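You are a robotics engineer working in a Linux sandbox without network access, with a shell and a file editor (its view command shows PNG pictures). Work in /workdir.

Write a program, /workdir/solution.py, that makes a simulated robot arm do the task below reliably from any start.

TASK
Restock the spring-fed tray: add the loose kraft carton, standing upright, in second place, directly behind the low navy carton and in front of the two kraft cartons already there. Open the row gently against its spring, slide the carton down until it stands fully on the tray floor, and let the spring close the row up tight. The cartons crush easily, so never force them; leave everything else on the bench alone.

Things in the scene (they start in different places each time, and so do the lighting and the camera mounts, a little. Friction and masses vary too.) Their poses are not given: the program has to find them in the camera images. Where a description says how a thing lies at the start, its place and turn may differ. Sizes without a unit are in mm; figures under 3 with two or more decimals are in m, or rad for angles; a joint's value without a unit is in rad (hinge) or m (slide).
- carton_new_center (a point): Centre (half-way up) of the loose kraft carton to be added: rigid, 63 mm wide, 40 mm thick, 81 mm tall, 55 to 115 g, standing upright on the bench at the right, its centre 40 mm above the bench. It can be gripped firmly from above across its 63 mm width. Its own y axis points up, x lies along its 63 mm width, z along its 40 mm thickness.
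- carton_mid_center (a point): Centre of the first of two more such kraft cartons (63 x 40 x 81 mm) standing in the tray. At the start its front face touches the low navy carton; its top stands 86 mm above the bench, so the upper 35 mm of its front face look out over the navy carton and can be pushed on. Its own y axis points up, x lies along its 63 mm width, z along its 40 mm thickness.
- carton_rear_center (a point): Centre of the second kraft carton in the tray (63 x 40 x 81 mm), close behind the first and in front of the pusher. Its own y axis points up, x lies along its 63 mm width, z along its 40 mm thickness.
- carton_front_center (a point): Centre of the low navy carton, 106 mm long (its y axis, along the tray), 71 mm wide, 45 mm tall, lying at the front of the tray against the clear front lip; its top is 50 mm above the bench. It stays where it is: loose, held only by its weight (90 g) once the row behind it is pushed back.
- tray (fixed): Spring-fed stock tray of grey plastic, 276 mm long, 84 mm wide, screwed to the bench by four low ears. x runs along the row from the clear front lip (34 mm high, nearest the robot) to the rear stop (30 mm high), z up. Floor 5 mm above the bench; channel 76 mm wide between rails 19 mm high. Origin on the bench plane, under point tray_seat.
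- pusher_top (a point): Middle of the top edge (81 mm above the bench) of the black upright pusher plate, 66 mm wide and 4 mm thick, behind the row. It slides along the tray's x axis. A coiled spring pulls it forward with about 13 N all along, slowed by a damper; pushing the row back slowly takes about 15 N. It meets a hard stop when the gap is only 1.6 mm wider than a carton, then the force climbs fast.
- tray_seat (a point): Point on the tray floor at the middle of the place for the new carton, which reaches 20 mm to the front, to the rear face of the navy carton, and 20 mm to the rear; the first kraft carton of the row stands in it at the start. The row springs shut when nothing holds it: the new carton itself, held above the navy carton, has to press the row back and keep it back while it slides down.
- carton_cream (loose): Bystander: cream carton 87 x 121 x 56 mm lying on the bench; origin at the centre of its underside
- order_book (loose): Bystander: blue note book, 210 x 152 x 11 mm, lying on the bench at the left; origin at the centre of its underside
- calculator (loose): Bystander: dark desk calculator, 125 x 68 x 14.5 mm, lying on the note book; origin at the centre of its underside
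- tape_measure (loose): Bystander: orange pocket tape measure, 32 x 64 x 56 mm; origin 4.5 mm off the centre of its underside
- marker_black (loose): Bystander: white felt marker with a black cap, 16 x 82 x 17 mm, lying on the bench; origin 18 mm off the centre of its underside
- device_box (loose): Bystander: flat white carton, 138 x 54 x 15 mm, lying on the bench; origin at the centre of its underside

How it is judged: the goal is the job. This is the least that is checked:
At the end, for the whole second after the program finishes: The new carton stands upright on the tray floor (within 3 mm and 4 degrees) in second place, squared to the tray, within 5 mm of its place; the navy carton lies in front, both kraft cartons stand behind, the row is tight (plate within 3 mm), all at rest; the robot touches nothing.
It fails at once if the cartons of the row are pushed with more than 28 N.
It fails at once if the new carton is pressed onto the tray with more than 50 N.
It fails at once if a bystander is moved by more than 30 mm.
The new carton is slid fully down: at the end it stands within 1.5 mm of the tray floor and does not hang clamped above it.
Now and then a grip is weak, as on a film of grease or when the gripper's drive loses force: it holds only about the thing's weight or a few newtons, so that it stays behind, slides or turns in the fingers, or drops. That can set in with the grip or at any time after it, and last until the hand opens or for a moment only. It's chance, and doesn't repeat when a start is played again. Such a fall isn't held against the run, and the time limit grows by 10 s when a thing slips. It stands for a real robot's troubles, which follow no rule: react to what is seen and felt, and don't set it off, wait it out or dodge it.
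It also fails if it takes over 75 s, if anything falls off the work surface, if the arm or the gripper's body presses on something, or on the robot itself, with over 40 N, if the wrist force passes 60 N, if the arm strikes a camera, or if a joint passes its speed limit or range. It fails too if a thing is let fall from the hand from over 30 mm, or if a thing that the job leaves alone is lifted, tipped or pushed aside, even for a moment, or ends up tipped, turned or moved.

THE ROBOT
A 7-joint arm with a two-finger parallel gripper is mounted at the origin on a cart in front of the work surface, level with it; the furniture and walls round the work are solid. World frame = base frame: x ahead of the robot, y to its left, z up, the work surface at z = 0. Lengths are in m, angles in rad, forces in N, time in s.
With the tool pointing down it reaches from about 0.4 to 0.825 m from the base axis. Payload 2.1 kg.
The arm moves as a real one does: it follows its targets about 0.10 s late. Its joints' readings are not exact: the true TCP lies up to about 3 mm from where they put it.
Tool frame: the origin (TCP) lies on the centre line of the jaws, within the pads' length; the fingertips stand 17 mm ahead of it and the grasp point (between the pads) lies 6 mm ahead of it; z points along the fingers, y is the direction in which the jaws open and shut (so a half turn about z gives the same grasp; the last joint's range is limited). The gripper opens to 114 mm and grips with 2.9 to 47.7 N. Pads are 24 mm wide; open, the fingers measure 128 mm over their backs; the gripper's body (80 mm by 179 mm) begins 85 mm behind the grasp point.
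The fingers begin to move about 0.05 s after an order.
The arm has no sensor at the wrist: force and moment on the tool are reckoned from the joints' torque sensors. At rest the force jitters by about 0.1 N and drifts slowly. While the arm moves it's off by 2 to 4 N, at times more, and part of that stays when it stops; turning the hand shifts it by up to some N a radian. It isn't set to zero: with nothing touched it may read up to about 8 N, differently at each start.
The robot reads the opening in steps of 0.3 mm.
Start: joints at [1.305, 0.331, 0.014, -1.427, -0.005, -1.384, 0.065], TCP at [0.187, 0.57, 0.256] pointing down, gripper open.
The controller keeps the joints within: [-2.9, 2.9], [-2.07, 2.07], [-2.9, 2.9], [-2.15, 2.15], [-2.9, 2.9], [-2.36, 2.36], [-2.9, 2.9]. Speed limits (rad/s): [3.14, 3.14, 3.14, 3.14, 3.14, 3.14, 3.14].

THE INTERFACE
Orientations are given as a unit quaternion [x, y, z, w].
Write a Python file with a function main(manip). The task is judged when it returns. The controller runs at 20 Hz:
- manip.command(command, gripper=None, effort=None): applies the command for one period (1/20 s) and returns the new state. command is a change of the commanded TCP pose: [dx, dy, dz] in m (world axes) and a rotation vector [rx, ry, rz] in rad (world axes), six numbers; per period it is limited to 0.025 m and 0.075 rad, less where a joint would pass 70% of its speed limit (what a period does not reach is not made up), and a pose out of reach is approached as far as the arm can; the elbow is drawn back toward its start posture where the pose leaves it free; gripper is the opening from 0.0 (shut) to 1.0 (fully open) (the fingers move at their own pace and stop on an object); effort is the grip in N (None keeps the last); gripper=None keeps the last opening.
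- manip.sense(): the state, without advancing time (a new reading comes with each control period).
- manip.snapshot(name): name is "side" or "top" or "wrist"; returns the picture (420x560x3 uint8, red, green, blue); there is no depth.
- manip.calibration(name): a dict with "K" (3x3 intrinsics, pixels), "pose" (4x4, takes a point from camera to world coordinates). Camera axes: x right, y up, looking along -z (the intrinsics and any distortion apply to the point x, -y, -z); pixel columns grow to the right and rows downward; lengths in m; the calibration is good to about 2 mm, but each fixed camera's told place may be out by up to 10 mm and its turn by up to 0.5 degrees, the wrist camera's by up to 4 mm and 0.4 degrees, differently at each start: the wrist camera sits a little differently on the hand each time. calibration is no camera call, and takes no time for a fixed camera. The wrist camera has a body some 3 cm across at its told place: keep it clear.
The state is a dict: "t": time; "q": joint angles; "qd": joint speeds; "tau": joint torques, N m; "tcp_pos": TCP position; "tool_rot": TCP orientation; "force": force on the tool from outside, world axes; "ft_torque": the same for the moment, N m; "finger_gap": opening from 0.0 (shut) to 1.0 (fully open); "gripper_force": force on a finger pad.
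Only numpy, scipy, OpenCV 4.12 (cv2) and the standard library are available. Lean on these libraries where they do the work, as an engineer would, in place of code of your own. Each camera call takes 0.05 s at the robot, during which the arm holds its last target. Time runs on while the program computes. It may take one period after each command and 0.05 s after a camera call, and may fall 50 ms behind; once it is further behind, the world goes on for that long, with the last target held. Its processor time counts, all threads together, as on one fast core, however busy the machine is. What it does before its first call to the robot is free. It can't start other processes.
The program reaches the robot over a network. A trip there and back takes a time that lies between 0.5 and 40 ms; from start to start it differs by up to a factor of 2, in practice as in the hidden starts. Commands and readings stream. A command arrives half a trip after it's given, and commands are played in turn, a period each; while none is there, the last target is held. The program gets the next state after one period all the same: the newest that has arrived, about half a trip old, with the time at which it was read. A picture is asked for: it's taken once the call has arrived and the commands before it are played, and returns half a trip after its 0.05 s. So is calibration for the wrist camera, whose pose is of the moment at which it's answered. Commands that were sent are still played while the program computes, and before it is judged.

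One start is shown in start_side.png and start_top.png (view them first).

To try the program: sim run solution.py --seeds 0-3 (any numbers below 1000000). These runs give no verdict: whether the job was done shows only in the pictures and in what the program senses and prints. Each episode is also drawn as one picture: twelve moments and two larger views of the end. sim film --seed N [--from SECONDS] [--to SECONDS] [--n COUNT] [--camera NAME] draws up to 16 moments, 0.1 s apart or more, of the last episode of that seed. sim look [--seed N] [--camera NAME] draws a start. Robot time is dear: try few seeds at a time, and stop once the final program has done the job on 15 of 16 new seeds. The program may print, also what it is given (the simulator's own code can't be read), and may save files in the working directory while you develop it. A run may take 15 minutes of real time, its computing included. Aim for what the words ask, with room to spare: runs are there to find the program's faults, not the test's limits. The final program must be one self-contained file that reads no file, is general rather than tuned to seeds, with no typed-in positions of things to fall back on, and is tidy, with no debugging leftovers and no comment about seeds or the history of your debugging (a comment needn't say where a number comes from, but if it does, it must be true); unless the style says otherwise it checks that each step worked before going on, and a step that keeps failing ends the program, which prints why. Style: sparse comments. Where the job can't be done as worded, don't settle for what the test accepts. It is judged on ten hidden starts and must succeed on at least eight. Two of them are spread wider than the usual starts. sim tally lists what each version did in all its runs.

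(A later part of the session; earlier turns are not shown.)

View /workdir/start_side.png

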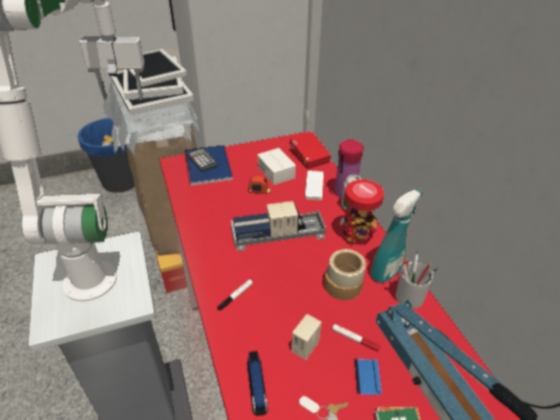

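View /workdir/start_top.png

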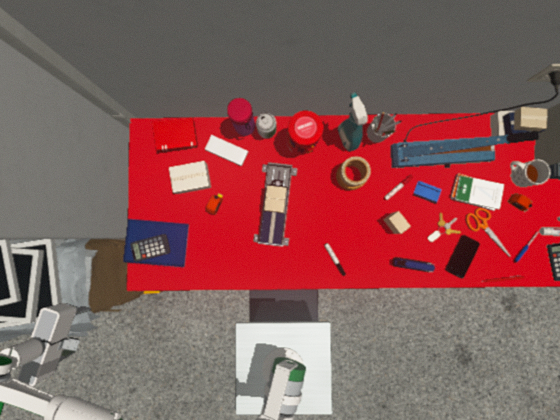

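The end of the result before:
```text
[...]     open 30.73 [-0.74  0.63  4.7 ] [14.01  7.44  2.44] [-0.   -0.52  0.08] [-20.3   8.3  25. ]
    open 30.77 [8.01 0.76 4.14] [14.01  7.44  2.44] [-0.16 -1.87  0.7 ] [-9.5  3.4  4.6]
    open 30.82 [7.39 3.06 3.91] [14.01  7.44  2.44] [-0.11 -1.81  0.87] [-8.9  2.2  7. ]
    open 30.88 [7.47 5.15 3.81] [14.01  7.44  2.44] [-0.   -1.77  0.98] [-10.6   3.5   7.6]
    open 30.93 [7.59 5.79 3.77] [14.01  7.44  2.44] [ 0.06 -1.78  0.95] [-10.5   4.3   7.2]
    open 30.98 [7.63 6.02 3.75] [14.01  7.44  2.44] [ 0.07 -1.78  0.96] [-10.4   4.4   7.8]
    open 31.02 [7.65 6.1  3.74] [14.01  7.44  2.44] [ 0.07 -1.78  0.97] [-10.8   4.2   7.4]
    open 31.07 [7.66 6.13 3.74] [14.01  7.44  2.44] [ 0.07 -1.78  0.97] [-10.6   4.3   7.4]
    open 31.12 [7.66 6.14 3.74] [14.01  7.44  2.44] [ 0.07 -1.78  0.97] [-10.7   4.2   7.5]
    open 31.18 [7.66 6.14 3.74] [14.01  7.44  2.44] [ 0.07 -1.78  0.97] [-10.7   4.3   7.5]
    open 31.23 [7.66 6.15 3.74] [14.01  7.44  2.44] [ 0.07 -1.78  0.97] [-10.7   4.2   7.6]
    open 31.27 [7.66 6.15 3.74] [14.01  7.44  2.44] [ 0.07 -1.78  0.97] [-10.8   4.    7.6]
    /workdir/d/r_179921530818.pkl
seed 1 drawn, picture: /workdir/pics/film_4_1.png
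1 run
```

View /workdir/pics/film_4_1.png

```bash
cd /workdir; cat > shots.py <<'E'
import pickle,glob,cv2,numpy as np,sys
f=sorted(glob.glob('d/r_*'))[int(sys.argv[1]) if len(sys.argv)>1 else -1]
log,shots,cal=pickle.load(open(f,'rb'))
lo,hi=(float(sys.argv[2]),float(sys.argv[3])) if len(sys.argv)>3 else (0,999)
ims=[]
for n,im,s in shots:
    if lo<=s['t']<=hi and (n=='wrist' or s['t']>1):
        im=im[...,::-1].copy(); cv2.putText(im,'%.1f'%s['t'],(5,25),0,.8,(0,255,0),2); ims.append(im)
print(f,len(ims))
if len(ims)>16: ims=[ims[int(i)] for i in np.linspace(0,len(ims)-1,16)]
while len(ims)%4: ims.append(ims[0]*0)
cv2.imwrite('m1.png',cv2.resize(np.vstack([np.hstack(ims[i:i+4]) for i in range(0,len(ims),4)]),None,fx=.85,fy=.85,interpolation=cv2.INTER_AREA))
E
python3 shots.py
```

View /workdir/m1.png

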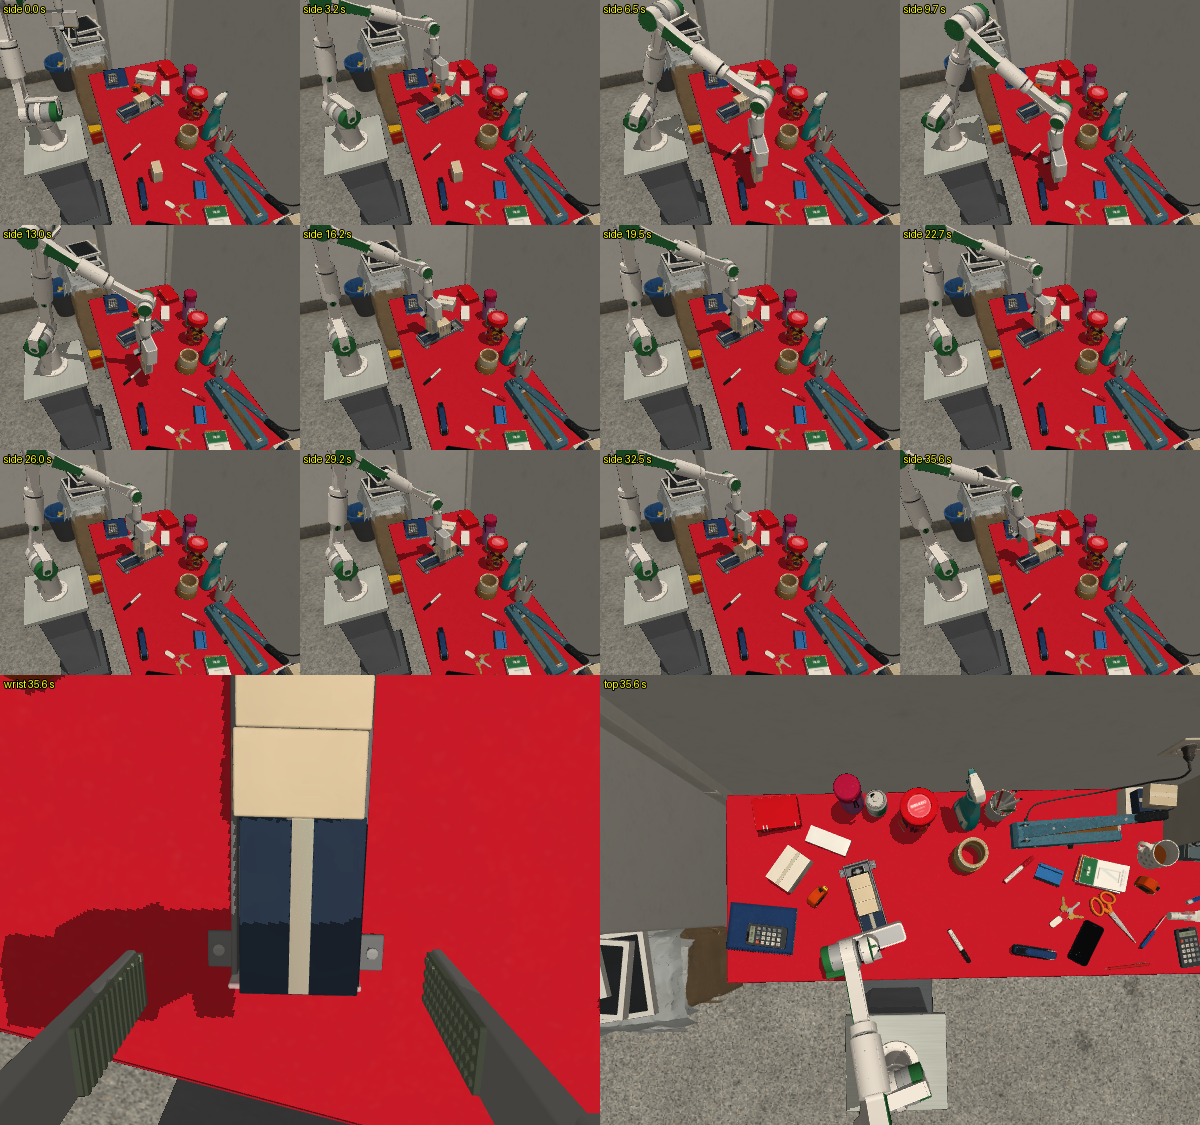

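```text
d/r_179921530818.pkl 13
```

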